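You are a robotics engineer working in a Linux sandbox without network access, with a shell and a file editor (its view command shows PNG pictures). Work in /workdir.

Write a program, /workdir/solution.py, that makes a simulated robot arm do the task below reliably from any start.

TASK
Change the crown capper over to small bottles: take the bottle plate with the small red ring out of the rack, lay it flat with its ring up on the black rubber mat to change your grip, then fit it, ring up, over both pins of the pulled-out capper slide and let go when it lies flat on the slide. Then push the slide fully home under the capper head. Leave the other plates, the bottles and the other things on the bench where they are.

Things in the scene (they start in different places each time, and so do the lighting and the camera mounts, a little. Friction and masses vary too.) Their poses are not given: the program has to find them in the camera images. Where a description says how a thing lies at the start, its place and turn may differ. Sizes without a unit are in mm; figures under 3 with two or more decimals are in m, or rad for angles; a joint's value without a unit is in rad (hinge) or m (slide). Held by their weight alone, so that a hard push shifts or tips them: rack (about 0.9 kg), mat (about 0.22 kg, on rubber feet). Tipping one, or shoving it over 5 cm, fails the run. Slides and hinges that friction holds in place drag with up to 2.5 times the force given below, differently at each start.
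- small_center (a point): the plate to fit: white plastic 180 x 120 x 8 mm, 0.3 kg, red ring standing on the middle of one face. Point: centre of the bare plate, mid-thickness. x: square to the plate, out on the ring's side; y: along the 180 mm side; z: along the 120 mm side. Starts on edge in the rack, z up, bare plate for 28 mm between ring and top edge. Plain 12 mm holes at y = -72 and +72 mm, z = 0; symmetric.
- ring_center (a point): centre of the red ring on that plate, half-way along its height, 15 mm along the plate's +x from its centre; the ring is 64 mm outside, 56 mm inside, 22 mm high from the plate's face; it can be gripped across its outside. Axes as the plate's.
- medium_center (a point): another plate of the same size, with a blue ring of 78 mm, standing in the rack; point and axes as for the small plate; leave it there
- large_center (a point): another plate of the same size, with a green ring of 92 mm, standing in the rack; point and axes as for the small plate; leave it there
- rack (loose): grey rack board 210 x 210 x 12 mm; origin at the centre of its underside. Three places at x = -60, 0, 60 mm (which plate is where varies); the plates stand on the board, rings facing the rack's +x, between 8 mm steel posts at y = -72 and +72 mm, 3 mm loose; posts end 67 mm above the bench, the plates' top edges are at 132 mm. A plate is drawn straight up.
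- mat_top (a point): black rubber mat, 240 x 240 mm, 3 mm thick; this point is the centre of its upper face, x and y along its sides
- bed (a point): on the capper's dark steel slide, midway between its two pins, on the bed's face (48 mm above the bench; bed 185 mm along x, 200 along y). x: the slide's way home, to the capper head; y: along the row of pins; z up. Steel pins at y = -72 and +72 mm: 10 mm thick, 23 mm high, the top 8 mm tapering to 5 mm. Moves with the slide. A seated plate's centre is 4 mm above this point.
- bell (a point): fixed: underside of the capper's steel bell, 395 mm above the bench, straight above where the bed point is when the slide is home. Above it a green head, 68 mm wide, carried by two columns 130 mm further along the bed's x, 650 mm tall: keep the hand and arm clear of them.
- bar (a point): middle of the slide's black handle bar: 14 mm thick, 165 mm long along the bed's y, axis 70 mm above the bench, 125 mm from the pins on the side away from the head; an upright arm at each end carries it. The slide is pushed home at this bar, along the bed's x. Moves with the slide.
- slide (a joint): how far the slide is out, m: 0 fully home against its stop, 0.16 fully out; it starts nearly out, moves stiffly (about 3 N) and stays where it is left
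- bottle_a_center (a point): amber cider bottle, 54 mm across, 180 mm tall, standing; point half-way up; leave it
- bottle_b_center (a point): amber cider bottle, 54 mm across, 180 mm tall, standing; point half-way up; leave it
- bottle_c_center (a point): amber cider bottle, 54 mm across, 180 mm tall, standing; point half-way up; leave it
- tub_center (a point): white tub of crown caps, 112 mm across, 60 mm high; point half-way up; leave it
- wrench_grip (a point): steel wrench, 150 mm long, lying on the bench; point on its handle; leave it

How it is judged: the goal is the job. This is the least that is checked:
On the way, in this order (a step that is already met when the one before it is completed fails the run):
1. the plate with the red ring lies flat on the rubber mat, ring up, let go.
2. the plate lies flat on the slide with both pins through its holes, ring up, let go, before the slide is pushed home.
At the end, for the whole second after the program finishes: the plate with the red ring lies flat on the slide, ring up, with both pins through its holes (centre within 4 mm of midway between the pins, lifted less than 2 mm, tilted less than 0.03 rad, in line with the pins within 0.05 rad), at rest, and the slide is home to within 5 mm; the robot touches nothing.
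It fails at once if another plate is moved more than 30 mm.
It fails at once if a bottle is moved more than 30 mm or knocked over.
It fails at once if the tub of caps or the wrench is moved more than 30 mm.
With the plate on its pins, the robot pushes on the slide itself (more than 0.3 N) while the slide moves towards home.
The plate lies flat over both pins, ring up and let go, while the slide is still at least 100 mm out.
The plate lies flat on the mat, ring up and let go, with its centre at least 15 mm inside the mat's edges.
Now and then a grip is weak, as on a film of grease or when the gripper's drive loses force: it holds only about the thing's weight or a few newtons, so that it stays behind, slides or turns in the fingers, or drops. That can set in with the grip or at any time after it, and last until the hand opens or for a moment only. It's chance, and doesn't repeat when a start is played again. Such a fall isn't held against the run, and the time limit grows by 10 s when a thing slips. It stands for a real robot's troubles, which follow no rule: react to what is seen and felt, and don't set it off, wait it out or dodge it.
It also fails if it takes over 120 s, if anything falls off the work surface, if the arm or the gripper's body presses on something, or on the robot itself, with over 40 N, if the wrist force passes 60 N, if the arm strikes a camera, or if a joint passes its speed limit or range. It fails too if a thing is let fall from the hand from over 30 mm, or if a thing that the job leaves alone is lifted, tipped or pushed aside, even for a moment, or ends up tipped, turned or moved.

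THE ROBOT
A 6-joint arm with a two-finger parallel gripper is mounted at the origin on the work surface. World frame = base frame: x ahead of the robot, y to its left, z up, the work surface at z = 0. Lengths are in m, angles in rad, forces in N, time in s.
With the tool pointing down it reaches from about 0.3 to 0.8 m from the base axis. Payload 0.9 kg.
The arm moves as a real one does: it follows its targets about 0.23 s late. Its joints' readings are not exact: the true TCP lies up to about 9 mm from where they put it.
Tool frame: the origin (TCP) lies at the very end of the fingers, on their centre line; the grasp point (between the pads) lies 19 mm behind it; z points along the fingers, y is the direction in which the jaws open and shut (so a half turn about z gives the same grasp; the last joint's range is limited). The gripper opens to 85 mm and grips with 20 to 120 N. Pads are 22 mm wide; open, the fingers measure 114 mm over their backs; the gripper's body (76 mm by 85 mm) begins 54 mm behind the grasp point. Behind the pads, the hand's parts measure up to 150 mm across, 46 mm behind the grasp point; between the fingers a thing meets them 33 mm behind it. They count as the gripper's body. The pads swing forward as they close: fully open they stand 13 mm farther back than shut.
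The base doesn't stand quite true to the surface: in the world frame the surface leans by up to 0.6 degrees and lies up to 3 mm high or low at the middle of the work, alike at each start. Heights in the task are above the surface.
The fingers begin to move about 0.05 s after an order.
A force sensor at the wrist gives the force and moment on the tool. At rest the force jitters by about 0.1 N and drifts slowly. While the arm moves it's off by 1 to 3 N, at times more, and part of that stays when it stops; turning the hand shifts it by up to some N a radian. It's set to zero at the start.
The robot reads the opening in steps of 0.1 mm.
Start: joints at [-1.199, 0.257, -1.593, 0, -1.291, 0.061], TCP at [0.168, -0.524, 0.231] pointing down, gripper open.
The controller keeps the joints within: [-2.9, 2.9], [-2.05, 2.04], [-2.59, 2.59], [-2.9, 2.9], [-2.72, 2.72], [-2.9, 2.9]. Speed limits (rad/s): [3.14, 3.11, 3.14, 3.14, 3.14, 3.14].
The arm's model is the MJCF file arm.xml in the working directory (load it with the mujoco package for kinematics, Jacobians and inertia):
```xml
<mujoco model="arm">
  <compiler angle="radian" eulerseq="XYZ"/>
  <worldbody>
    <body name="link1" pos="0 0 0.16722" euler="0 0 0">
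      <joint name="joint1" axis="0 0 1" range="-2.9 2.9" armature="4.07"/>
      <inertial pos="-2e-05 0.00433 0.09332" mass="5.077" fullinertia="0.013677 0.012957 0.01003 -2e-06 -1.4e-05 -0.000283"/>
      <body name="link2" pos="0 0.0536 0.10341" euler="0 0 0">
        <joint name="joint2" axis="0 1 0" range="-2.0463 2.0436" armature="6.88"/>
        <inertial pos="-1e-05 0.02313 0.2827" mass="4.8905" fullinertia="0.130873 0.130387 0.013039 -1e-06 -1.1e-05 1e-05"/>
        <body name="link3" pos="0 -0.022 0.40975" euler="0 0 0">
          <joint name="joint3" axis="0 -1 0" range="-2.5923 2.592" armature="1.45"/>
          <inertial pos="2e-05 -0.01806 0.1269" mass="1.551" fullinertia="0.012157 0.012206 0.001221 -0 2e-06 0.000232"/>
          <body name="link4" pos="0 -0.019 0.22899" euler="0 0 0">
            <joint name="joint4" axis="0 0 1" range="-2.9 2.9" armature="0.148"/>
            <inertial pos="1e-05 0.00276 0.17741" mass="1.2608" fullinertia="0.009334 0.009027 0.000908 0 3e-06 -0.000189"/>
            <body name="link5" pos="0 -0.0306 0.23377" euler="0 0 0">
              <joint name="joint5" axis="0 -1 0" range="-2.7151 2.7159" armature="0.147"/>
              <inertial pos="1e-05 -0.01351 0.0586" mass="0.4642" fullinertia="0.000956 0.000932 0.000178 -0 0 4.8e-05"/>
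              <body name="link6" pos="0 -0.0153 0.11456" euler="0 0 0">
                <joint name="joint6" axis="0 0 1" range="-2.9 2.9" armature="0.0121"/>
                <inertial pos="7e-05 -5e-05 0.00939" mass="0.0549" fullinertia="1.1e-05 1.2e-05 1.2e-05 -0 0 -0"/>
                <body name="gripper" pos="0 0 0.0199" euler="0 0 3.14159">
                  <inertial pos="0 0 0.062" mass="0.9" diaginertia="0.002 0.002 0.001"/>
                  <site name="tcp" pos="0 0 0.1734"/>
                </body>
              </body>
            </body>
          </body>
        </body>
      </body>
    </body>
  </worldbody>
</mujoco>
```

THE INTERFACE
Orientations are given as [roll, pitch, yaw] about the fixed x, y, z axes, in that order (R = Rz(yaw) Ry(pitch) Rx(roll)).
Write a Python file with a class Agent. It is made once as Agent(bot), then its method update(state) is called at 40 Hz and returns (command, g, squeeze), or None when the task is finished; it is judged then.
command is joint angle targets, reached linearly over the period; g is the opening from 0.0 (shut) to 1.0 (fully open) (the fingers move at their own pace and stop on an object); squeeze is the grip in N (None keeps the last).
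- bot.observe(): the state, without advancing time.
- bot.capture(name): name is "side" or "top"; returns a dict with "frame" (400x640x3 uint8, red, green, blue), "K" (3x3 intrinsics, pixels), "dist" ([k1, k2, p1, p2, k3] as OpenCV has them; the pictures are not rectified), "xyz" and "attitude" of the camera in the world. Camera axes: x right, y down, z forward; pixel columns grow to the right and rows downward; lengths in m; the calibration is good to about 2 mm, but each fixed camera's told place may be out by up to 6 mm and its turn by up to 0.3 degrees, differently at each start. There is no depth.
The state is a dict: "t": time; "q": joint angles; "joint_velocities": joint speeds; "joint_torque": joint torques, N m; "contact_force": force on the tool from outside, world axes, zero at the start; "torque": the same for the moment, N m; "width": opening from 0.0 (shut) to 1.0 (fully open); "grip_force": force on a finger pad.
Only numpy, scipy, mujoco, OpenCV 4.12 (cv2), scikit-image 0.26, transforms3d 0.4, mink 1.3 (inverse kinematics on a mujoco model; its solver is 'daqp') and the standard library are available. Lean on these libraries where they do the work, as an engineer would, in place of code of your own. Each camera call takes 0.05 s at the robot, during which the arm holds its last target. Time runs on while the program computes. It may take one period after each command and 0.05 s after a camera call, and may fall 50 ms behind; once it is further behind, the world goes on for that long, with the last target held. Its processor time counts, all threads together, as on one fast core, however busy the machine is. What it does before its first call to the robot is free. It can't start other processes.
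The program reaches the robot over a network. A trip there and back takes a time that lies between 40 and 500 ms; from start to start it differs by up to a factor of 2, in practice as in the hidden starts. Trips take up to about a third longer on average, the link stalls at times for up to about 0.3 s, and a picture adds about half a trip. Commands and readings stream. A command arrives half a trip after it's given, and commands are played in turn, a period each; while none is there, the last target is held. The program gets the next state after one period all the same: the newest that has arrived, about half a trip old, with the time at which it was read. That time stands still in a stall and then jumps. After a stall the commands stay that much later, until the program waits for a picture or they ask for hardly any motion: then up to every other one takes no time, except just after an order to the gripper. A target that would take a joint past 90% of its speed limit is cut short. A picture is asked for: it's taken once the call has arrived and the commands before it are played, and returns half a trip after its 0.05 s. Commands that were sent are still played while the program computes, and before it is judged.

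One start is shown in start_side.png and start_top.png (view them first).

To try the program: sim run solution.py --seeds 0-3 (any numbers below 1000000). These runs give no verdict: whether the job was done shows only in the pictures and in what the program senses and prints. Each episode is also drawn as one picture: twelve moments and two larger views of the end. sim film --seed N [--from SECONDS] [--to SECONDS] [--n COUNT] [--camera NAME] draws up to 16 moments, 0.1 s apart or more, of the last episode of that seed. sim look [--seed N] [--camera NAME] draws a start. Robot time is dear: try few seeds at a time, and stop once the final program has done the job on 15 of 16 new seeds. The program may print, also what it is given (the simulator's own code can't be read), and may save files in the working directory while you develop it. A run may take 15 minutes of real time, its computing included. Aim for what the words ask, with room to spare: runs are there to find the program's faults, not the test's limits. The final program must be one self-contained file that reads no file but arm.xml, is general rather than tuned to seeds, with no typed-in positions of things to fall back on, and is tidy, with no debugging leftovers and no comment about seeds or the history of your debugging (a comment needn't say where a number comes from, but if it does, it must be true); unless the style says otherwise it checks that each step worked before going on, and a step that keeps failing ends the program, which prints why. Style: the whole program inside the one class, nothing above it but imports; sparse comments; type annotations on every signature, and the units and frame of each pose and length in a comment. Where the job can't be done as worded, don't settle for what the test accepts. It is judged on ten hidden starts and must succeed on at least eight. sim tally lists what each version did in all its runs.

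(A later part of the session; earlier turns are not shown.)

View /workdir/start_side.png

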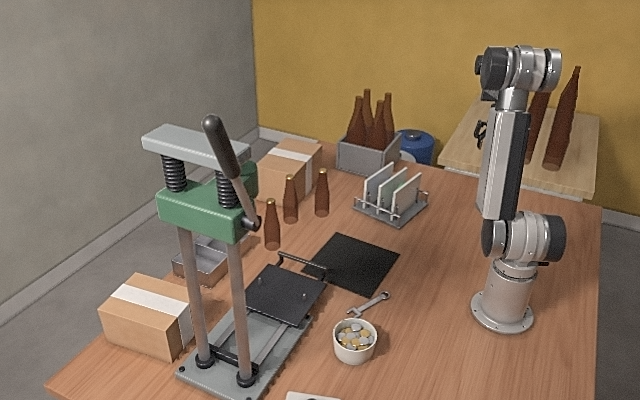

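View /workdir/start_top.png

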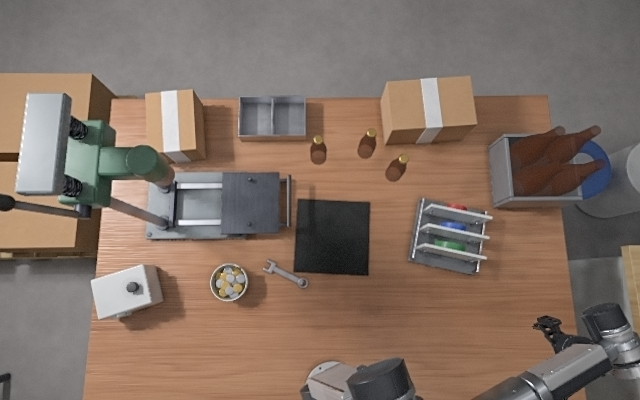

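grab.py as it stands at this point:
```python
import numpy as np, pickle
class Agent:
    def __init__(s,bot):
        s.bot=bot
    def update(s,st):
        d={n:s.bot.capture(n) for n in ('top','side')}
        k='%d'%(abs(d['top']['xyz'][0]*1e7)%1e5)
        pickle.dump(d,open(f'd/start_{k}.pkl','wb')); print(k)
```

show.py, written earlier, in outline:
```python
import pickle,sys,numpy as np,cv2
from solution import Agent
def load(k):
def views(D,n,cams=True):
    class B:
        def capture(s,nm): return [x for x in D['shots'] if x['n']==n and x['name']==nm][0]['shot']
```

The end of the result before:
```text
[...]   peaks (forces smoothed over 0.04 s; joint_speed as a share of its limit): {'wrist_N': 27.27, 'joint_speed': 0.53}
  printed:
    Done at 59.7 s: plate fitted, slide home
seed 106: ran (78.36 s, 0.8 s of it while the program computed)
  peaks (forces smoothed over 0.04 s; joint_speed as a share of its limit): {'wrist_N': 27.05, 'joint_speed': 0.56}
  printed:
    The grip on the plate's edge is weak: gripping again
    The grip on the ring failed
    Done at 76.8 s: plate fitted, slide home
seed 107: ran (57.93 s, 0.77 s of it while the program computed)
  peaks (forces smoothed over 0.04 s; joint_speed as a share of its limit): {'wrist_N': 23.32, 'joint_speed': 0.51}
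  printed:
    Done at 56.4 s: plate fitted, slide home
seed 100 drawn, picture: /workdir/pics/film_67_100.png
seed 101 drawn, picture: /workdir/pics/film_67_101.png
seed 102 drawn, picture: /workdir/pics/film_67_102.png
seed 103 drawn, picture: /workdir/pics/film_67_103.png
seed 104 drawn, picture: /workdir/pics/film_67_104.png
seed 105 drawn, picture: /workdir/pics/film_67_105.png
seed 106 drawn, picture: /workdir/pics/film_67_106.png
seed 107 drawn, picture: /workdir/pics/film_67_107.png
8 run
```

```bash
cd /workdir; sim run solution.py --seeds 108-115 | cut -c1-150; python - <<'E'
import cv2,glob,numpy as np
ims=[]
for s in range(100,116):
    im=cv2.imread(sorted(glob.glob(f'pics/film_*_{s}.png'))[-1]); h=im.shape[0]
    a=im[h-450+110:h-450+330,0:520]; b=im[h-450+230:h,600+120:600+400]
    ims.append(np.hstack([a,b]))
for k in range(2): cv2.imwrite(f'd/end{k}.png',np.vstack([np.hstack(ims[i:i+2]) for i in range(8*k,8*k+8,2)]))
E
```

View /workdir/d/end0.png

View /workdir/d/end1.png

```text
seed 108: ran (66.05 s, 0.81 s of it while the program computed)
  peaks (forces smoothed over 0.04 s; joint_speed as a share of its limit): {'wrist_N': 24.21, 'joint_speed': 0.51}
  printed:
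    The grip on the ring failed
    Done at 64.5 s: plate fitted, slide home
seed 109: ran (60.54 s, 0.77 s of it while the program computed)
  peaks (forces smoothed over 0.04 s; joint_speed as a share of its limit): {'wrist_N': 27.75, 'joint_speed': 0.54}
  printed:
    Done at 58.9 s: plate fitted, slide home
seed 110: ran (7.94 s, 0.62 s of it while the program computed)
  peaks (forces smoothed over 0.04 s; joint_speed as a share of its limit): {'wrist_N': 8.69, 'joint_speed': 0.34}
  printed:
    Stopped at 6.4 s: the fingers are blocked on their way over the plate's edge
seed 111: ran (60.82 s, 0.78 s of it while the program computed)
  peaks (forces smoothed over 0.04 s; joint_speed as a share of its limit): {'wrist_N': 23.09, 'joint_speed': 0.51}
  printed:
    Done at 59.3 s: plate fitted, slide home
seed 112: ran (58.25 s, 0.78 s of it while the program computed)
  peaks (forces smoothed over 0.04 s; joint_speed as a share of its limit): {'wrist_N': 33.39, 'joint_speed': 0.56}
  printed:
    Done at 56.7 s: plate fitted, slide home
seed 113: ran (62.02 s, 0.75 s of it while the program computed)
  peaks (forces smoothed over 0.04 s; joint_speed as a share of its limit): {'wrist_N': 29.08, 'joint_speed': 0.5}
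  printed:
    Done at 60.4 s: plate fitted, slide home
seed 114: ran (64.45 s, 0.72 s of it while the program computed)
  peaks (forces smoothed over 0.04 s; joint_speed as a share of its limit): {'wrist_N': 24.1, 'joint_speed': 0.53}
  printed:
    The grip on the plate's edge is weak: gripping again
    Done at 63.0 s: plate fitted, slide home
seed 115: stopped at 23.56 s: the force at the wrist passed 60 N (23.56 s, 0.75 s of it while the program computed)
  peaks (forces smoothed over 0.04 s; joint_speed as a share of its limit): {'wrist_N': 60.04, 'joint_speed': 0.52}
  printed:
    The grip on the plate's edge is weak: gripping again
seed 108 drawn, picture: /workdir/pics/film_75_108.png
seed 109 drawn, picture: /workdir/pics/film_75_109.png
seed 110 drawn, picture: /workdir/pics/film_75_110.png
seed 111 drawn, picture: /workdir/pics/film_75_111.png
seed 112 drawn, picture: /workdir/pics/film_75_112.png
seed 113 drawn, picture: /workdir/pics/film_75_113.png
seed 114 drawn, picture: /workdir/pics/film_75_114.png
seed 115 drawn, picture: /workdir/pics/film_75_115.png
8 run
```

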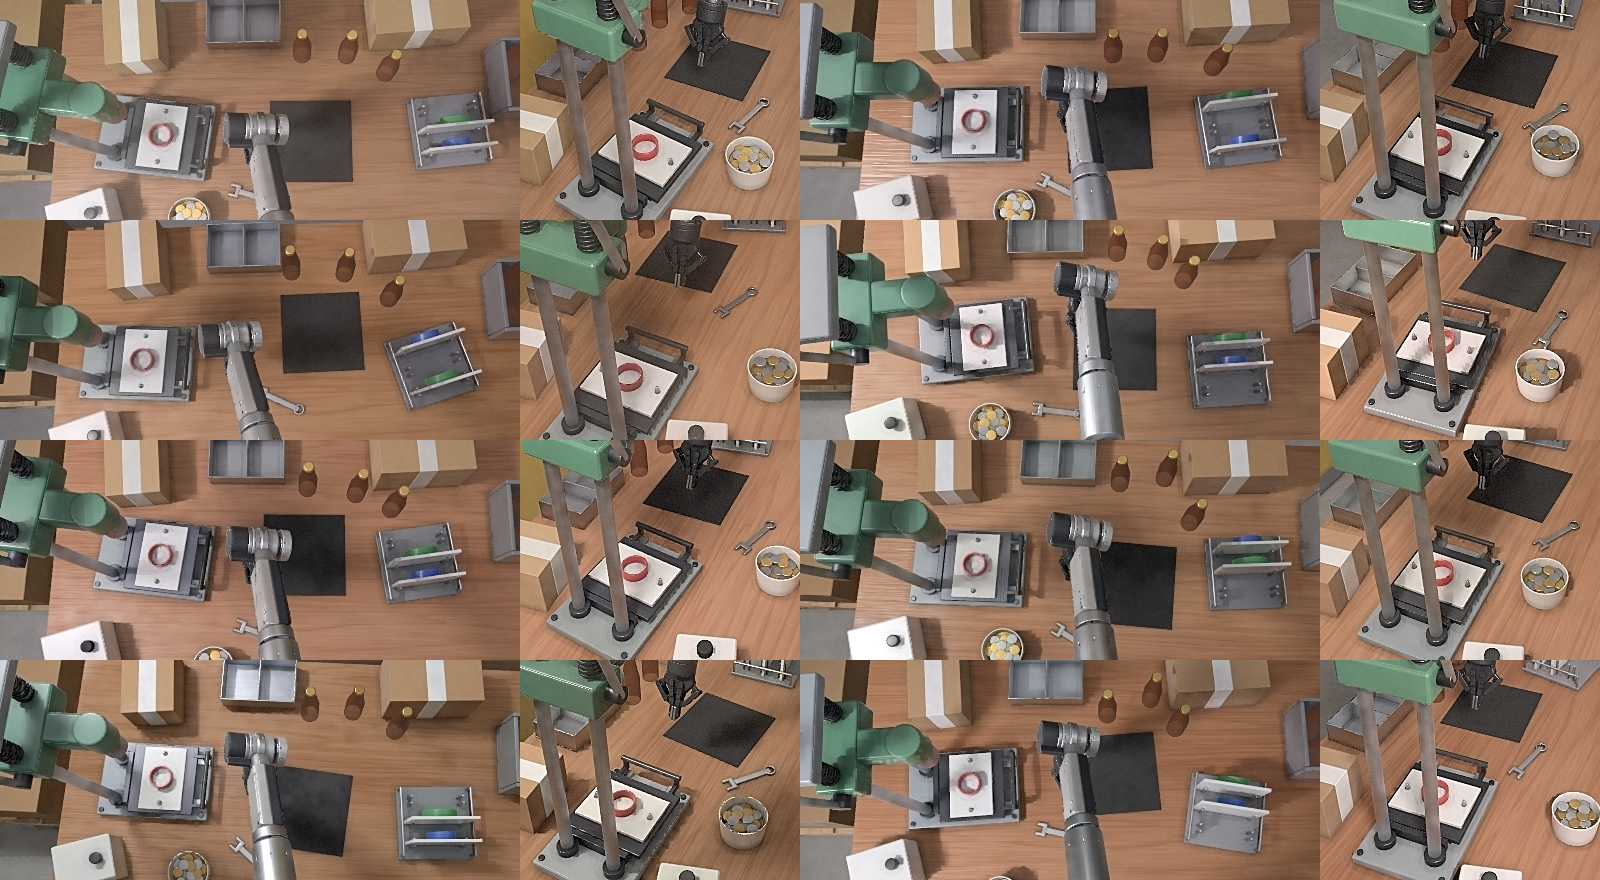

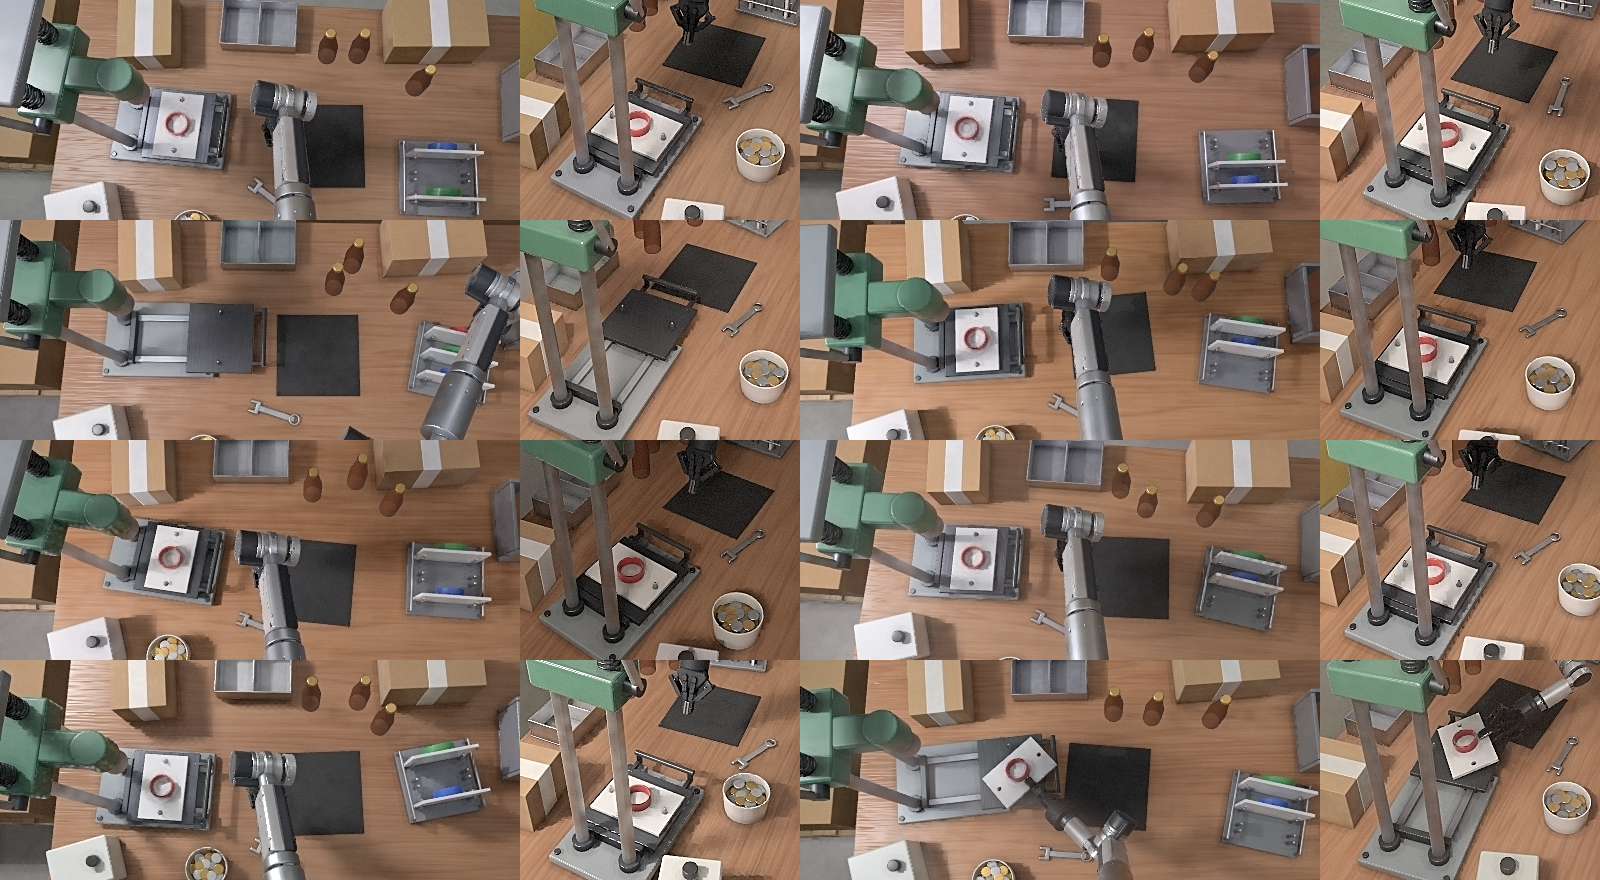

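```bash
cd /workdir; sim run grab.py --seeds 110-189 | grep -v -e peaks -e printed -e drawn| paste - - | grep seed >> d/ids.txt; wc -l d/ids.txt; cat > t8.py <<'E'
from show import *
import re
from multiprocessing import Pool
cv2.setNumThreads(1)
ids={int(re.findall(r'seed (\d+)',l)[0]):l.split()[-1] for l in open('d/ids.txt') if 'seed' in l}
class B:
    def capture(s,n): return s.d[n]
class A(Agent):
    def fit(s,*a,**k):
        r=Agent.fit(s,*a,**k); s.last=r; return r
def start(sd):
    b=B(); b.d=pickle.load(open(f'd/start_{ids[sd]}.pkl','rb')); a=A(b); a.q=np.array([-1.199,0.257,-1.593,0,-1.291,0.061]); a.target=a.fk(a.q); a.state=dict(q=a.q,width=1)
    g=a.look('top','side')
    try:
        while True: next(g)
    except StopIteration as e: return a,e.value,b
def one(sd):
    a,v,b=start(sd)
    try: P=a.survey(v)
    except RuntimeError as e: P=np.eye(4); print(sd,e)
    poses,vs=a.last; o=[]
    for v in vs:
        for y in (-.072,.072):
            im,xyz=a.rectify(v,poses[1]@a.pose((0,y,.021)),(.02,.02),.0005); g=cv2.GaussianBlur(im.mean(2),(0,0),3); at=np.unravel_index(g.argmax(),g.shape); o+=[np.hypot(at[1]-20,at[0]-20)/2]
    sup=np.array([[a.support([v],s,p) for v in vs] for s,p in zip([a.MAT,a.BED,a.RACK],poses)]).ravel()
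    ring=a.find_red(vs[0],.095); rl=a.apply(np.linalg.inv(P),ring[0])[:2]*1e3
    return f"{sd} mat{(poses[0][:2,3]*1e3).round()} bed{(poses[1][:2,3]*1e3).round()} {np.arctan2(poses[1][1,0],poses[1][0,0]):.2f} rk{(poses[2][:2,3]*1e3).round()} {np.arctan2(poses[2][1,0],poses[2][0,0]):.2f} z{np.array([p[2,3]*1e3 for p in poses])} sup{(sup*100).astype(int)} pins{np.array(o)} ring{rl.round()} {ring[1]:.2f}"
if __name__=='__main__':
    with Pool(4) as p: print('\n'.join(p.map(one,list(ids))))
E
OMP_NUM_THREADS=1 python t8.py; sim film --seed 110 --n 4 2>&1 | tail -1
```

```text
105 d/ids.txt
0 mat[489. -11.] bed[493. 277.] 1.42 rk[ 528. -337.] 0.00 z[ 3.  47.9 72. ] sup[100 100  78  95  95  79] pins[0.  1.1 1.4 0.5] ring[19.  6.] 0.35
1 mat[549.  72.] bed[566. 323.] 1.70 rk[ 469. -322.] -0.03 z[ 2.6 48.  72. ] sup[98 86 68 78 94 78] pins[0.5 0.  1.  2.1] ring[19.  7.] 0.41
2 mat[524. -29.] bed[529. 289.] 1.45 rk[ 540. -358.] -0.06 z[ 3.3 47.9 72.1] sup[100  91  90  92  92  75] pins[2.9 1.  1.5 0.7] ring[20.  7.] 0.30
3 mat[482. -55.] bed[546. 262.] 1.60 rk[ 483. -335.] 0.09 z[ 3.4 47.8 72. ] sup[100  88  89  78  89  84] pins[1.8 1.8 1.4 1.1] ring[20.  6.] 0.37
4 mat[523. -45.] bed[547. 280.] 1.45 rk[ 506. -325.] 0.16 z[ 2.9 47.8 71.9] sup[100  96  80  92  90  87] pins[ 1.6 13.4  0.7  1.4] ring[19.  7.] 0.37
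5 mat[606. -23.] bed[558. 270.] 1.51 rk[ 489. -329.] -0.14 z[ 2.8 48.  72. ] sup[100  98  83  93  92  74] pins[1.6 0.  0.5 2.2] ring[20.  5.] 0.30
6 mat[481.  36.] bed[522. 262.] 1.53 rk[ 552. -310.] 0.11 z[ 3.3 47.9 72.1] sup[93 86 92 90 96 86] pins[0.7 1.1 0.5 0.7] ring[18.  5.] 0.34
7 mat[593. -62.] bed[517. 295.] 1.49 rk[ 541. -388.] 0.17 z[ 3.1 47.9 72. ] sup[100 100  78  92  90  86] pins[1.1 1.  0.7 1.1] ring[17.  8.] 0.41
8 mat[537. -70.] bed[554. 254.] 1.66 rk[ 511. -359.] -0.17 z[ 3.2 47.8 72.1] sup[100  96  87  89  93  74] pins[1.  0.5 1.  0.7] ring[21.  3.] 0.34
9 mat[530.  47.] bed[546. 319.] 1.65 rk[ 569. -335.] -0.07 z[ 3.1 48.  71.9] sup[100  96  71  86  91  72] pins[1.1 0.  0.5 1. ] ring[22.  6.] 0.37
10 mat[553.  13.] bed[542. 271.] 1.47 rk[ 550. -329.] 0.14 z[ 3.2 47.9 71.8] sup[100  93  86  90  92  81] pins[0.5 1.1 1.  1.1] ring[20.  7.] 0.35
11 mat[488. -72.] bed[492. 266.] 1.43 rk[ 476. -358.] 0.20 z[ 3.1 48.  72. ] sup[100 100  84  89  89  85] pins[0.7 0.7 0.7 0.5] ring[19.  8.] 0.41
12 mat[554.  54.] bed[531. 307.] 1.48 rk[ 465. -308.] 0.29 z[ 2.9 47.8 72.3] sup[96 90 81 95 89 87] pins[0.  0.7 0.7 1.4] ring[17.  5.] 0.42
13 mat[549.  52.] bed[558. 248.] 1.51 rk[ 520. -398.] 0.13 z[ 3.2 48.  72.1] sup[82 75 75 89 84 86] pins[1.1 0.  2.1 2.5] ring[18.  9.] 0.40
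14 mat[588. -29.] bed[547. 334.] 1.68 rk[ 549. -326.] 0.01 z[ 3.3 48.  72. ] sup[100 100  83  95  92  78] pins[0.  0.  1.1 0.5] ring[21.  4.] 0.35
15 mat[551. -33.] bed[515. 287.] 1.44 rk[ 501. -383.] 0.04 z[ 3.3 47.9 72.1] sup[100  95  71  98  87  80] pins[1.4 0.5 0.7 1.1] ring[19.  9.] 0.38
16 mat[508. -51.] bed[510. 236.] 1.53 rk[ 519. -327.] -0.07 z[ 2.9 47.8 72.4] sup[100  97  86  89  94  74] pins[2.1 1.1 2.2 0.5] ring[20.  5.] 0.31
17 mat[505. -20.] bed[562. 216.] 1.53 rk[ 542. -395.] 0.12 z[ 3.2 47.8 71.9] sup[91 85 89 80 89 88] pins[1.4 1.1 2.8 0. ] ring[17.  8.] 0.39
18 mat[580.  -0.] bed[522. 314.] 1.45 rk[ 497. -386.] -0.10 z[ 2.8 47.8 71.8] sup[100  86  75  96  89  76] pins[0.7 1.  1.4 1.5] ring[21.  8.] 0.34
19 mat[481.  28.] bed[513. 311.] 1.44 rk[ 528. -358.] -0.14 z[ 2.7 48.1 71.9] sup[100  95  63  92  93  72] pins[1.1 0.5 0.5 1.6] ring[20.  6.] 0.30
20 mat[547. -54.] bed[529. 328.] 1.58 rk[ 455. -396.] 0.02 z[ 3.5 47.9 72. ] sup[100 100  74  87  76  87] pins[0.7 1.  1.1 2.2] ring[18.  7.] 0.35
21 mat[573. -21.] bed[496. 249.] 1.45 rk[ 513. -328.] 0.14 z[ 3.4 48.1 71.9] sup[100  98  65  93  88  78] pins[1.6 1.6 1.4 0.5] ring[19.  6.] 0.36
22 mat[513.  35.] bed[569. 227.] 1.71 rk[ 495. -374.] 0.03 z[ 3.2 48.  72.1] sup[83 81 75 77 94 90] pins[ 0.5  0.5 10.   1. ] ring[19.  6.] 0.33
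23 mat[566. -34.] bed[527. 252.] 1.45 rk[ 515. -338.] 0.12 z[ 3.1 48.  72. ] sup[100  96  83  89  85  84] pins[0.7 0.7 0.  0.7] ring[19.  7.] 0.35
110 mat[525.  13.] bed[562. 293.] 1.57 rk[ 506. -368.] -0.21 z[ 2.9 48.  72. ] sup[100  15  87  22  96  34] pins[ 0.5  0.5  7.6 11.5] ring[21.  4.] 0.31
111 mat[590.   1.] bed[583. 224.] 1.62 rk[ 531. -375.] -0.17 z[ 3.  47.7 72.1] sup[97 81 89 72 96 78] pins[1.1 2.1 0.5 0. ] ring[18.  4.] 0.35
112 mat[494.   8.] bed[523. 263.] 1.43 rk[ 498. -370.] -0.06 z[ 3.3 47.9 72. ] sup[100  96  84  92  91  84] pins[1.5 1.  0.7 0.5] ring[20.  6.] 0.36
113 mat[538. -21.] bed[554. 274.] 1.61 rk[ 526. -339.] -0.16 z[ 3.2 47.7 72.1] sup[100  98  80  87  97  77] pins[0.5 2.7 0.7 0. ] ring[21.  5.] 0.37
114 mat[509. -11.] bed[509. 275.] 1.52 rk[ 552. -351.] 0.21 z[ 3.1 47.9 72.1] sup[100  98  86  87  87  86] pins[0.5 1.1 1.1 1.4] ring[19.  8.] 0.39
115 mat[527.  25.] bed[533.   0.] -1.67 rk[ 439. -420.] -0.24 z[ 3.2 48.  72. ] sup[100  97  51  31  92  78] pins[14.1 13.8  5.4  6.2] ring[19.  6.] 0.36
116 mat[463.  56.] bed[589. 246.] 1.72 rk[ 458. -328.] -0.03 z[ 2.9 48.2 71.9] sup[88 87 78 74 90 77] pins[10.7 10.5 10.1  0. ] ring[18.  8.] 0.28
117 mat[503. -18.] bed[552. 248.] 1.53 rk[ 457. -339.] -0.11 z[ 3.1 47.8 72. ] sup[100  97  98  84  90  68] pins[0.7 2.1 1.6 0.7] ring[17.  6.] 0.37
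118 mat[567. -66.] bed[546. 307.] 1.48 rk[ 469. -320.] -0.07 z[ 3.  48.1 72. ] sup[100 100  87  93  92  74] pins[0.7 0.7 0.7 1. ] ring[20.  7.] 0.38
119 mat[523.  27.] bed[534. 289.] 1.46 rk[ 520. -333.] 0.09 z[ 2.9 48.1 71.8] sup[100  92  77  95  94  88] pins[0.7 1.  1.1 1. ] ring[17.  5.] 0.42
120 mat[511. -42.] bed[576. 275.] 1.62 rk[ 575. -362.] 0.33 z[ 3.1 47.8 71.9] sup[100  90  84  84  78  88] pins[0.7 0.7 1.  1.6] ring[18.  8.] 0.41
121 mat[526.  27.] bed[556. 297.] 1.59 rk[ 499. -348.] -0.18 z[ 3.2 47.7 72.2] sup[100  98  90  87  98  80] pins[1.  1.5 1.8 0.5] ring[20.  3.] 0.26
122 mat[554.  -1.] bed[554. 272.] 1.48 rk[ 467. -355.] 0.22 z[ 3.2 48.  71.9] sup[100 100  80  93  92  86] pins[0.7 1.1 1.4 1.8] ring[17.  7.] 0.42
123 mat[575.  11.] bed[497. 261.] 1.48 rk[ 517. -348.] 0.12 z[ 3.  48.2 71.8] sup[100  82  81  92  89  86] pins[2.5 0.  1.8 0.5] ring[19.  8.] 0.42
124 mat[498. -56.] bed[583. 247.] 1.65 rk[ 552. -348.] 0.12 z[ 3.4 47.8 72. ] sup[100  53  80  53  88  28] pins[ 1.   0.5 10.  12.2] ring[19.  7.] 0.35
125 mat[554.  32.] bed[500. 255.] 1.47 rk[ 553. -322.] -0.09 z[ 3.2 48.1 72.2] sup[91 76 65 87 88 76] pins[0.  1.1 0.7 1.4] ring[21.  6.] 0.27
126 mat[600.  10.] bed[577. 270.] 1.72 rk[ 523. -374.] 0.02 z[ 2.8 48.  72.1] sup[100  93  83  75  94  87] pins[0.5 0.5 4.3 1.5] ring[17.  7.] 0.37
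127 mat[548. -12.] bed[573. 214.] 1.70 rk[ 460. -366.] -0.21 z[ 3.1 48.2 72.2] sup[97 78 77 68 94 72] pins[ 1.4  0.  13.4  1. ] ring[21.  8.] 0.41
128 mat[507. -22.] bed[556. 229.] 1.54 rk[ 493. -332.] 0.05 z[ 3.1 48.  72.1] sup[96 88 87 83 96 88] pins[0.5 0.  0.5 0.5] ring[19.  5.] 0.38
129 mat[563. -53.] bed[595. 220.] 1.69 rk[ 502. -398.] 0.15 z[ 3.2 47.8 72. ] sup[100  98  92  87  86  87] pins[0.7 2.5 1.  0.7] ring[16.  8.] 0.40
130 mat[520.   8.] bed[536. 273.] 1.55 rk[ 465. -373.] 0.15 z[ 3.1 47.7 71.9] sup[100  97  78  81  86  86] pins[0.7 1.5 1.8 0.7] ring[16.  7.] 0.42
131 mat[495.  16.] bed[542. 270.] 1.47 rk[ 524. -346.] 0.07 z[ 3.3 47.6 71.9] sup[100  88  78  92  90  78] pins[1.8 1.6 0.5 1.4] ring[19.  7.] 0.33
132 mat[597.  58.] bed[567. 278.] 1.68 rk[ 543. -354.] 0.21 z[ 2.9 48.  72. ] sup[97 78 69 81 86 87] pins[0.  0.  1.1 7.8] ring[20.  6.] 0.37
133 mat[492. -38.] bed[548. 323.] 1.59 rk[ 549. -324.] 0.20 z[ 3.5 47.7 72.2] sup[100 100  80  87  94  86] pins[1.5 0.7 1.8 0. ] ring[20.  6.] 0.35
134 mat[562.  18.] bed[571. 279.] 1.65 rk[ 493. -311.] 0.02 z[ 3.1 47.8 72. ] sup[100  92  77  90  92  79] pins[0.5 1.  0.5 2.2] ring[20.  6.] 0.39
135 mat[589.  -8.] bed[576. 276.] 1.72 rk[ 526. -388.] 0.19 z[ 3.2 47.9 72.1] sup[100  97  87  84  89  88] pins[ 1.   1.  13.8  0.7] ring[17.  9.] 0.43
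136 mat[601.  12.] bed[513. 314.] 1.54 rk[ 515. -358.] -0.06 z[ 3.1 48.  72. ] sup[100  92  87  90  94  82] pins[2.  1.  0.5 1.1] ring[19.  5.] 0.35
137 mat[518. -46.] bed[557. 240.] 1.61 rk[ 520. -372.] -0.24 z[ 2.7 48.1 72.1] sup[100  97  68  83  88  73] pins[1.1 0.  1.1 0.7] ring[22.  6.] 0.34
138 mat[517.   6.] bed[552. 279.] 1.48 rk[ 509. -332.] 0.03 z[ 3.2 47.7 72.1] sup[100  95  78  93  98  90] pins[0.7 0.7 0.5 1. ] ring[19.  6.] 0.32
139 mat[467.  56.] bed[492. 315.] 1.44 rk[ 464. -320.] 0.10 z[ 3.2 47.7 71.9] sup[97 90 80 92 84 79] pins[0.  1.  0.  0.5] ring[16.  7.] 0.39
140 mat[535.  32.] bed[534. 309.] 1.49 rk[ 461. -374.] -0.08 z[ 2.7 48.2 72.1] sup[100 100  78  95  88  80] pins[ 0.5 13.4  1.1  0.5] ring[20.  7.] 0.40
141 mat[549.  -9.] bed[515. 271.] 1.48 rk[ 544. -341.] 0.00 z[ 3.  47.6 72.2] sup[100  97  81  84  90  77] pins[1.5 1.1 0.7 0.5] ring[20.  4.] 0.30
142 mat[560.   6.] bed[553. 267.] 1.53 rk[ 531. -365.] -0.18 z[ 3.1 48.  71.9] sup[100  97  60  92  92  71] pins[1.1 2.5 1.  0.5] ring[22.  8.] 0.35
143 mat[574. -12.] bed[550. 294.] 1.62 rk[ 516. -334.] 0.10 z[ 3.3 48.  72.2] sup[100  97  84  83  90  83] pins[0.7 0.7 1.  3.2] ring[19.  6.] 0.36
144 mat[519.  14.] bed[492. 246.] 1.45 rk[ 474. -356.] -0.01 z[ 3.3 47.8 72.1] sup[92 85 56 89 90 74] pins[0.5 0.5 2.5 0.5] ring[21.  8.] 0.36
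145 mat[522. -29.] bed[517. 208.] 1.49 rk[ 545. -363.] -0.10 z[ 2.9 47.8 71.8] sup[92 80 75 87 85 65] pins[0.7 2.  0.5 1.1] ring[21.  4.] 0.29
146 mat[538. -25.] bed[507. 291.] 1.53 rk[ 522. -391.] -0.16 z[ 3.5 47.7 72. ] sup[100  91  69  90  91  71] pins[1.4 1.6 0.5 0. ] ring[20.  7.] 0.36
147 mat[497. -27.] bed[534. 325.] 1.59 rk[ 457. -385.] -0.01 z[ 3.2 48.  72. ] sup[100 100  71  83  85  73] pins[0.5 0.5 2.5 1.8] ring[17.  8.] 0.39
148 mat[487.   6.] bed[574. 292.] 1.62 rk[ 522. -316.] 0.07 z[ 3.  47.9 72. ] sup[100  97  77  81  90  81] pins[ 1.1 11.2  0.7  0.5] ring[20.  6.] 0.36
149 mat[500.  -1.] bed[542. 315.] 1.64 rk[ 506. -329.] 0.12 z[ 3.1 48.1 72.1] sup[100  87  84  92  94  84] pins[11.4  0.5  1.8  2.1] ring[18.  7.] 0.41
150 mat[539.  24.] bed[511. 258.] 1.52 rk[ 510. -393.] -0.03 z[ 3.  47.7 72. ] sup[93 80 87 87 90 76] pins[1.  1.  1.4 1.1] ring[20.  7.] 0.32
151 mat[477.  -5.] bed[549. 260.] 1.63 rk[ 484. -359.] -0.07 z[ 3.2 47.8 72.2] sup[100  97  78  86  96  83] pins[0.5 0.  0.5 0.7] ring[19.  3.] 0.25
152 mat[553. -83.] bed[564. 268.] 1.58 rk[ 534. -355.] 0.04 z[ 2.7 47.6 72. ] sup[100 100  89  90  92  86] pins[1.1 0.5 1.1 0.7] ring[19.  7.] 0.36
153 mat[561. -44.] bed[558. 278.] 1.68 rk[ 535. -351.] 0.19 z[ 2.9 48.  72. ] sup[100  90  75  86  86  87] pins[1.  1.  1.1 0.5] ring[20.  7.] 0.41
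154 mat[601. -46.] bed[523. 274.] 1.48 rk[ 519. -364.] 0.18 z[ 3.  47.9 71.9] sup[100  90  84  96  92  86] pins[0.5 0.5 0.7 1.8] ring[18.  7.] 0.36
155 mat[605.  -3.] bed[538. 288.] 1.62 rk[ 468. -333.] -0.04 z[ 2.9 48.1 72.1] sup[100  98  68  84  90  76] pins[0.5 0.5 2.1 1.8] ring[20.  6.] 0.38
156 mat[488. -28.] bed[518. 230.] 1.44 rk[ 477. -383.] -0.09 z[ 3.2 47.7 72.2] sup[96 86 75 93 89 74] pins[0.5 0.7 0.5 1.4] ring[20.  6.] 0.35
157 mat[567. -22.] bed[499. 320.] 1.48 rk[ 481. -360.] 0.16 z[ 3.3 47.9 72.2] sup[100 100  77  90  88  92] pins[1.  0.5 2.1 0.7] ring[18.  7.] 0.39
158 mat[473.  44.] bed[566. 231.] 1.60 rk[ 517. -334.] -0.07 z[ 3.1 48.2 72.2] sup[85 82 63 78 90 76] pins[0.7 0.  1.8 2.7] ring[20.  5.] 0.26
159 mat[530. -16.] bed[525. 299.] 1.51 rk[ 502. -315.] -0.15 z[ 2.9 47.9 71.9] sup[100  85  81  90  98  82] pins[0.5 1.  0.7 0.7] ring[19.  4.] 0.32
160 mat[525.  56.] bed[580. 260.] 1.61 rk[ 551. -352.] 0.17 z[ 3.3 47.9 72. ] sup[87 81 90 80 94 92] pins[0.5 1.1 0.7 0.5] ring[17.  7.] 0.38
161 mat[485.  19.] bed[517. 316.] 1.50 rk[ 517. -357.] 0.01 z[ 2.8 47.9 71.9] sup[100  98  81  96  96  84] pins[1.1 1.  0.  0.5] ring[19.  6.] 0.33
162 mat[552.   6.] bed[598. 266.] 1.67 rk[ 476. -358.] 0.10 z[ 3. 48. 72.] sup[100  91  81  89  84  88] pins[1.  0.7 1.1 0.5] ring[19.  8.] 0.36
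163 mat[525.  60.] bed[572. 207.] 1.66 rk[ 542. -388.] 0.08 z[ 3.3 47.7 71.9] sup[75 72 77 75 88 75] pins[ 1.1  0.5 11.8  2.8] ring[18. 10.] 0.37
164 mat[514.  -4.] bed[524. 273.] 1.47 rk[ 477. -349.] -0.27 z[ 3. 48. 72.] sup[100  96  81  90  92  72] pins[0.  0.  1.4 1.8] ring[21.  5.] 0.35
165 mat[455. -28.] bed[562. 257.] 1.70 rk[ 537. -394.] 0.16 z[ 3.4 47.8 72. ] sup[100  98  84  80  84  82] pins[0.7 0.5 0.  0. ] ring[19.  8.] 0.33
166 mat[468.  36.] bed[506. 287.] 1.49 rk[ 501. -368.] -0.15 z[ 3.1 47.8 72. ] sup[93 82 78 92 91 72] pins[0.  0.5 1.8 0.5] ring[21.  5.] 0.33
167 mat[495.  50.] bed[510. 284.] 1.47 rk[ 490. -364.] 0.16 z[ 3.2 48.  71.9] sup[82 78 75 95 85 84] pins[1.1 0.5 1.1 1. ] ring[19.  8.] 0.40
168 mat[560. -72.] bed[596. 257.] 1.67 rk[ 448. -343.] -0.20 z[ 3.  47.6 72. ] sup[100  91  77  83  91  72] pins[1.6 0.5 0.5 1.8] ring[18.  4.] 0.40
169 mat[560.  61.] bed[554. 255.] 1.64 rk[ 481. -316.] 0.15 z[ 2.9 48.  71.7] sup[78 77 78 87 84 88] pins[1.6 2.1 1.  1. ] ring[18.  7.] 0.46
170 mat[551.   8.] bed[554. 331.] 1.72 rk[ 554. -369.] 0.21 z[ 3.  48.4 72. ] sup[100  95  65  75  87  86] pins[ 0.7  1.6 13.8  2. ] ring[19.  7.] 0.35
171 mat[541.  64.] bed[516. 327.] 1.50 rk[ 523. -387.] 0.25 z[ 3.1 48.  71.9] sup[100 100  68  86  80  87] pins[10.3  1.   4.6  1.1] ring[18.  7.] 0.35
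172 mat[496. -21.] bed[518. 286.] 1.51 rk[ 502. -348.] -0.19 z[ 3.3 48.  72.1] sup[100  95  83  92  96  74] pins[1.  1.1 0.5 0.7] ring[20.  5.] 0.34
173 mat[490.  19.] bed[558. 280.] 1.57 rk[ 483. -391.] 0.17 z[ 2.9 48.  71.9] sup[100  97  71  89  86  86] pins[0.7 0.5 1.4 0.5] ring[18. 10.] 0.41
174 mat[586. -50.] bed[514. 362.] 1.55 rk[ 490. -367.] 0.03 z[ 3.1 47.7 72.1] sup[100 100  84  89  92  84] pins[0.5 0.7 1.4 0.7] ring[19.  8.] 0.39
175 mat[498. -60.] bed[499. 285.] 1.44 rk[ 499. -371.] -0.15 z[ 2.8 48.  72.1] sup[100 100  65  95  90  70] pins[1.  0.  1.8 1.4] ring[21.  3.] 0.31
176 mat[574. -46.] bed[601. 270.] 1.68 rk[ 468. -321.] -0.02 z[ 3.  47.9 72.1] sup[100  90  78  89  90  73] pins[0.7 0.5 0.5 2.2] ring[20.  6.] 0.39
177 mat[482. -42.] bed[578. 251.] 1.59 rk[ 479. -322.] -0.17 z[ 2.8 48.2 72.1] sup[100  97  65  87  90  72] pins[2.9 0.7 2.9 1.6] ring[22.  5.] 0.38
178 mat[500.  13.] bed[549. 222.] 1.65 rk[ 485. -316.] -0.13 z[ 2.9 47.7 71.9] sup[88 81 78 78 94 73] pins[0.5 1.1 3.5 0.5] ring[20.  5.] 0.39
179 mat[545.  55.] bed[559. 273.] 1.46 rk[ 446. -335.] 0.07 z[ 3.4 47.8 71.9] sup[95 78 57 96 85 86] pins[0.5 1.1 2.2 1. ] ring[19.  6.] 0.38
180 mat[527. -23.] bed[530. 262.] 1.50 rk[ 470. -377.] 0.13 z[ 3.1 47.7 72. ] sup[100  97  77  89  91  84] pins[2.  3.5 0.7 1.4] ring[19.  7.] 0.35
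181 mat[584.  11.] bed[541. 227.] 1.60 rk[ 490. -345.] -0.01 z[ 3.1 47.8 71.9] sup[90 78 80 77 92 80] pins[1.6 1.1 2.7 0.7] ring[19.  6.] 0.35
182 mat[535.  46.] bed[528. 324.] 1.51 rk[ 526. -340.] 0.13 z[ 3.  48.  71.8] sup[100 100  72  96  88  85] pins[0.5 0.7 1.  1.8] ring[20.  6.] 0.38
183 mat[599. -38.] bed[518. 332.] 1.45 rk[ 500. -325.] 0.02 z[ 3.1 48.  72.1] sup[100 100  81  96  96  87] pins[0.7 1.1 0.7 0.5] ring[19.  5.] 0.32
184 mat[506. -34.] bed[572. 276.] 1.64 rk[ 446. -391.] -0.08 z[ 3.1 48.  72. ] sup[100  91  87  83  94  82] pins[2.5 1.  0.5 0.5] ring[18.  7.] 0.35
185 mat[558. -46.] bed[521. 226.] 1.54 rk[ 552. -396.] 0.16 z[ 3.4 47.7 72.1] sup[100  98  90  89  92  91] pins[1.6 2.5 1.8 0.5] ring[20.  8.] 0.40
186 mat[564. -14.] bed[558. 285.] 1.63 rk[ 494. -344.] -0.05 z[ 3.2 48.  72.1] sup[100  98  83  87  88  77] pins[0.5 0.5 1.8 1.6] ring[21.  7.] 0.39
187 mat[556.  46.] bed[529. 315.] 1.51 rk[ 481. -373.] -0.10 z[ 2.8 47.9 72. ] sup[100  97  75  93  92  84] pins[0.  0.7 2.1 1.1] ring[20.  5.] 0.35
188 mat[529. -40.] bed[553. 270.] 1.60 rk[ 488. -360.] 0.15 z[ 3.2 47.8 71.9] sup[100  98  69  81  76  82] pins[0.5 0.7 2.1 2.2] ring[19.  6.] 0.41
189 mat[554. -75.] bed[580. 219.] 1.67 rk[ 548. -333.] 0.05 z[ 2.8 48.  71.9] sup[100  98  75  83  92  81] pins[0.5 0.  8.5 0.7] ring[20.  7.] 0.35
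picture: /workdir/pics/part_1_110.png
```

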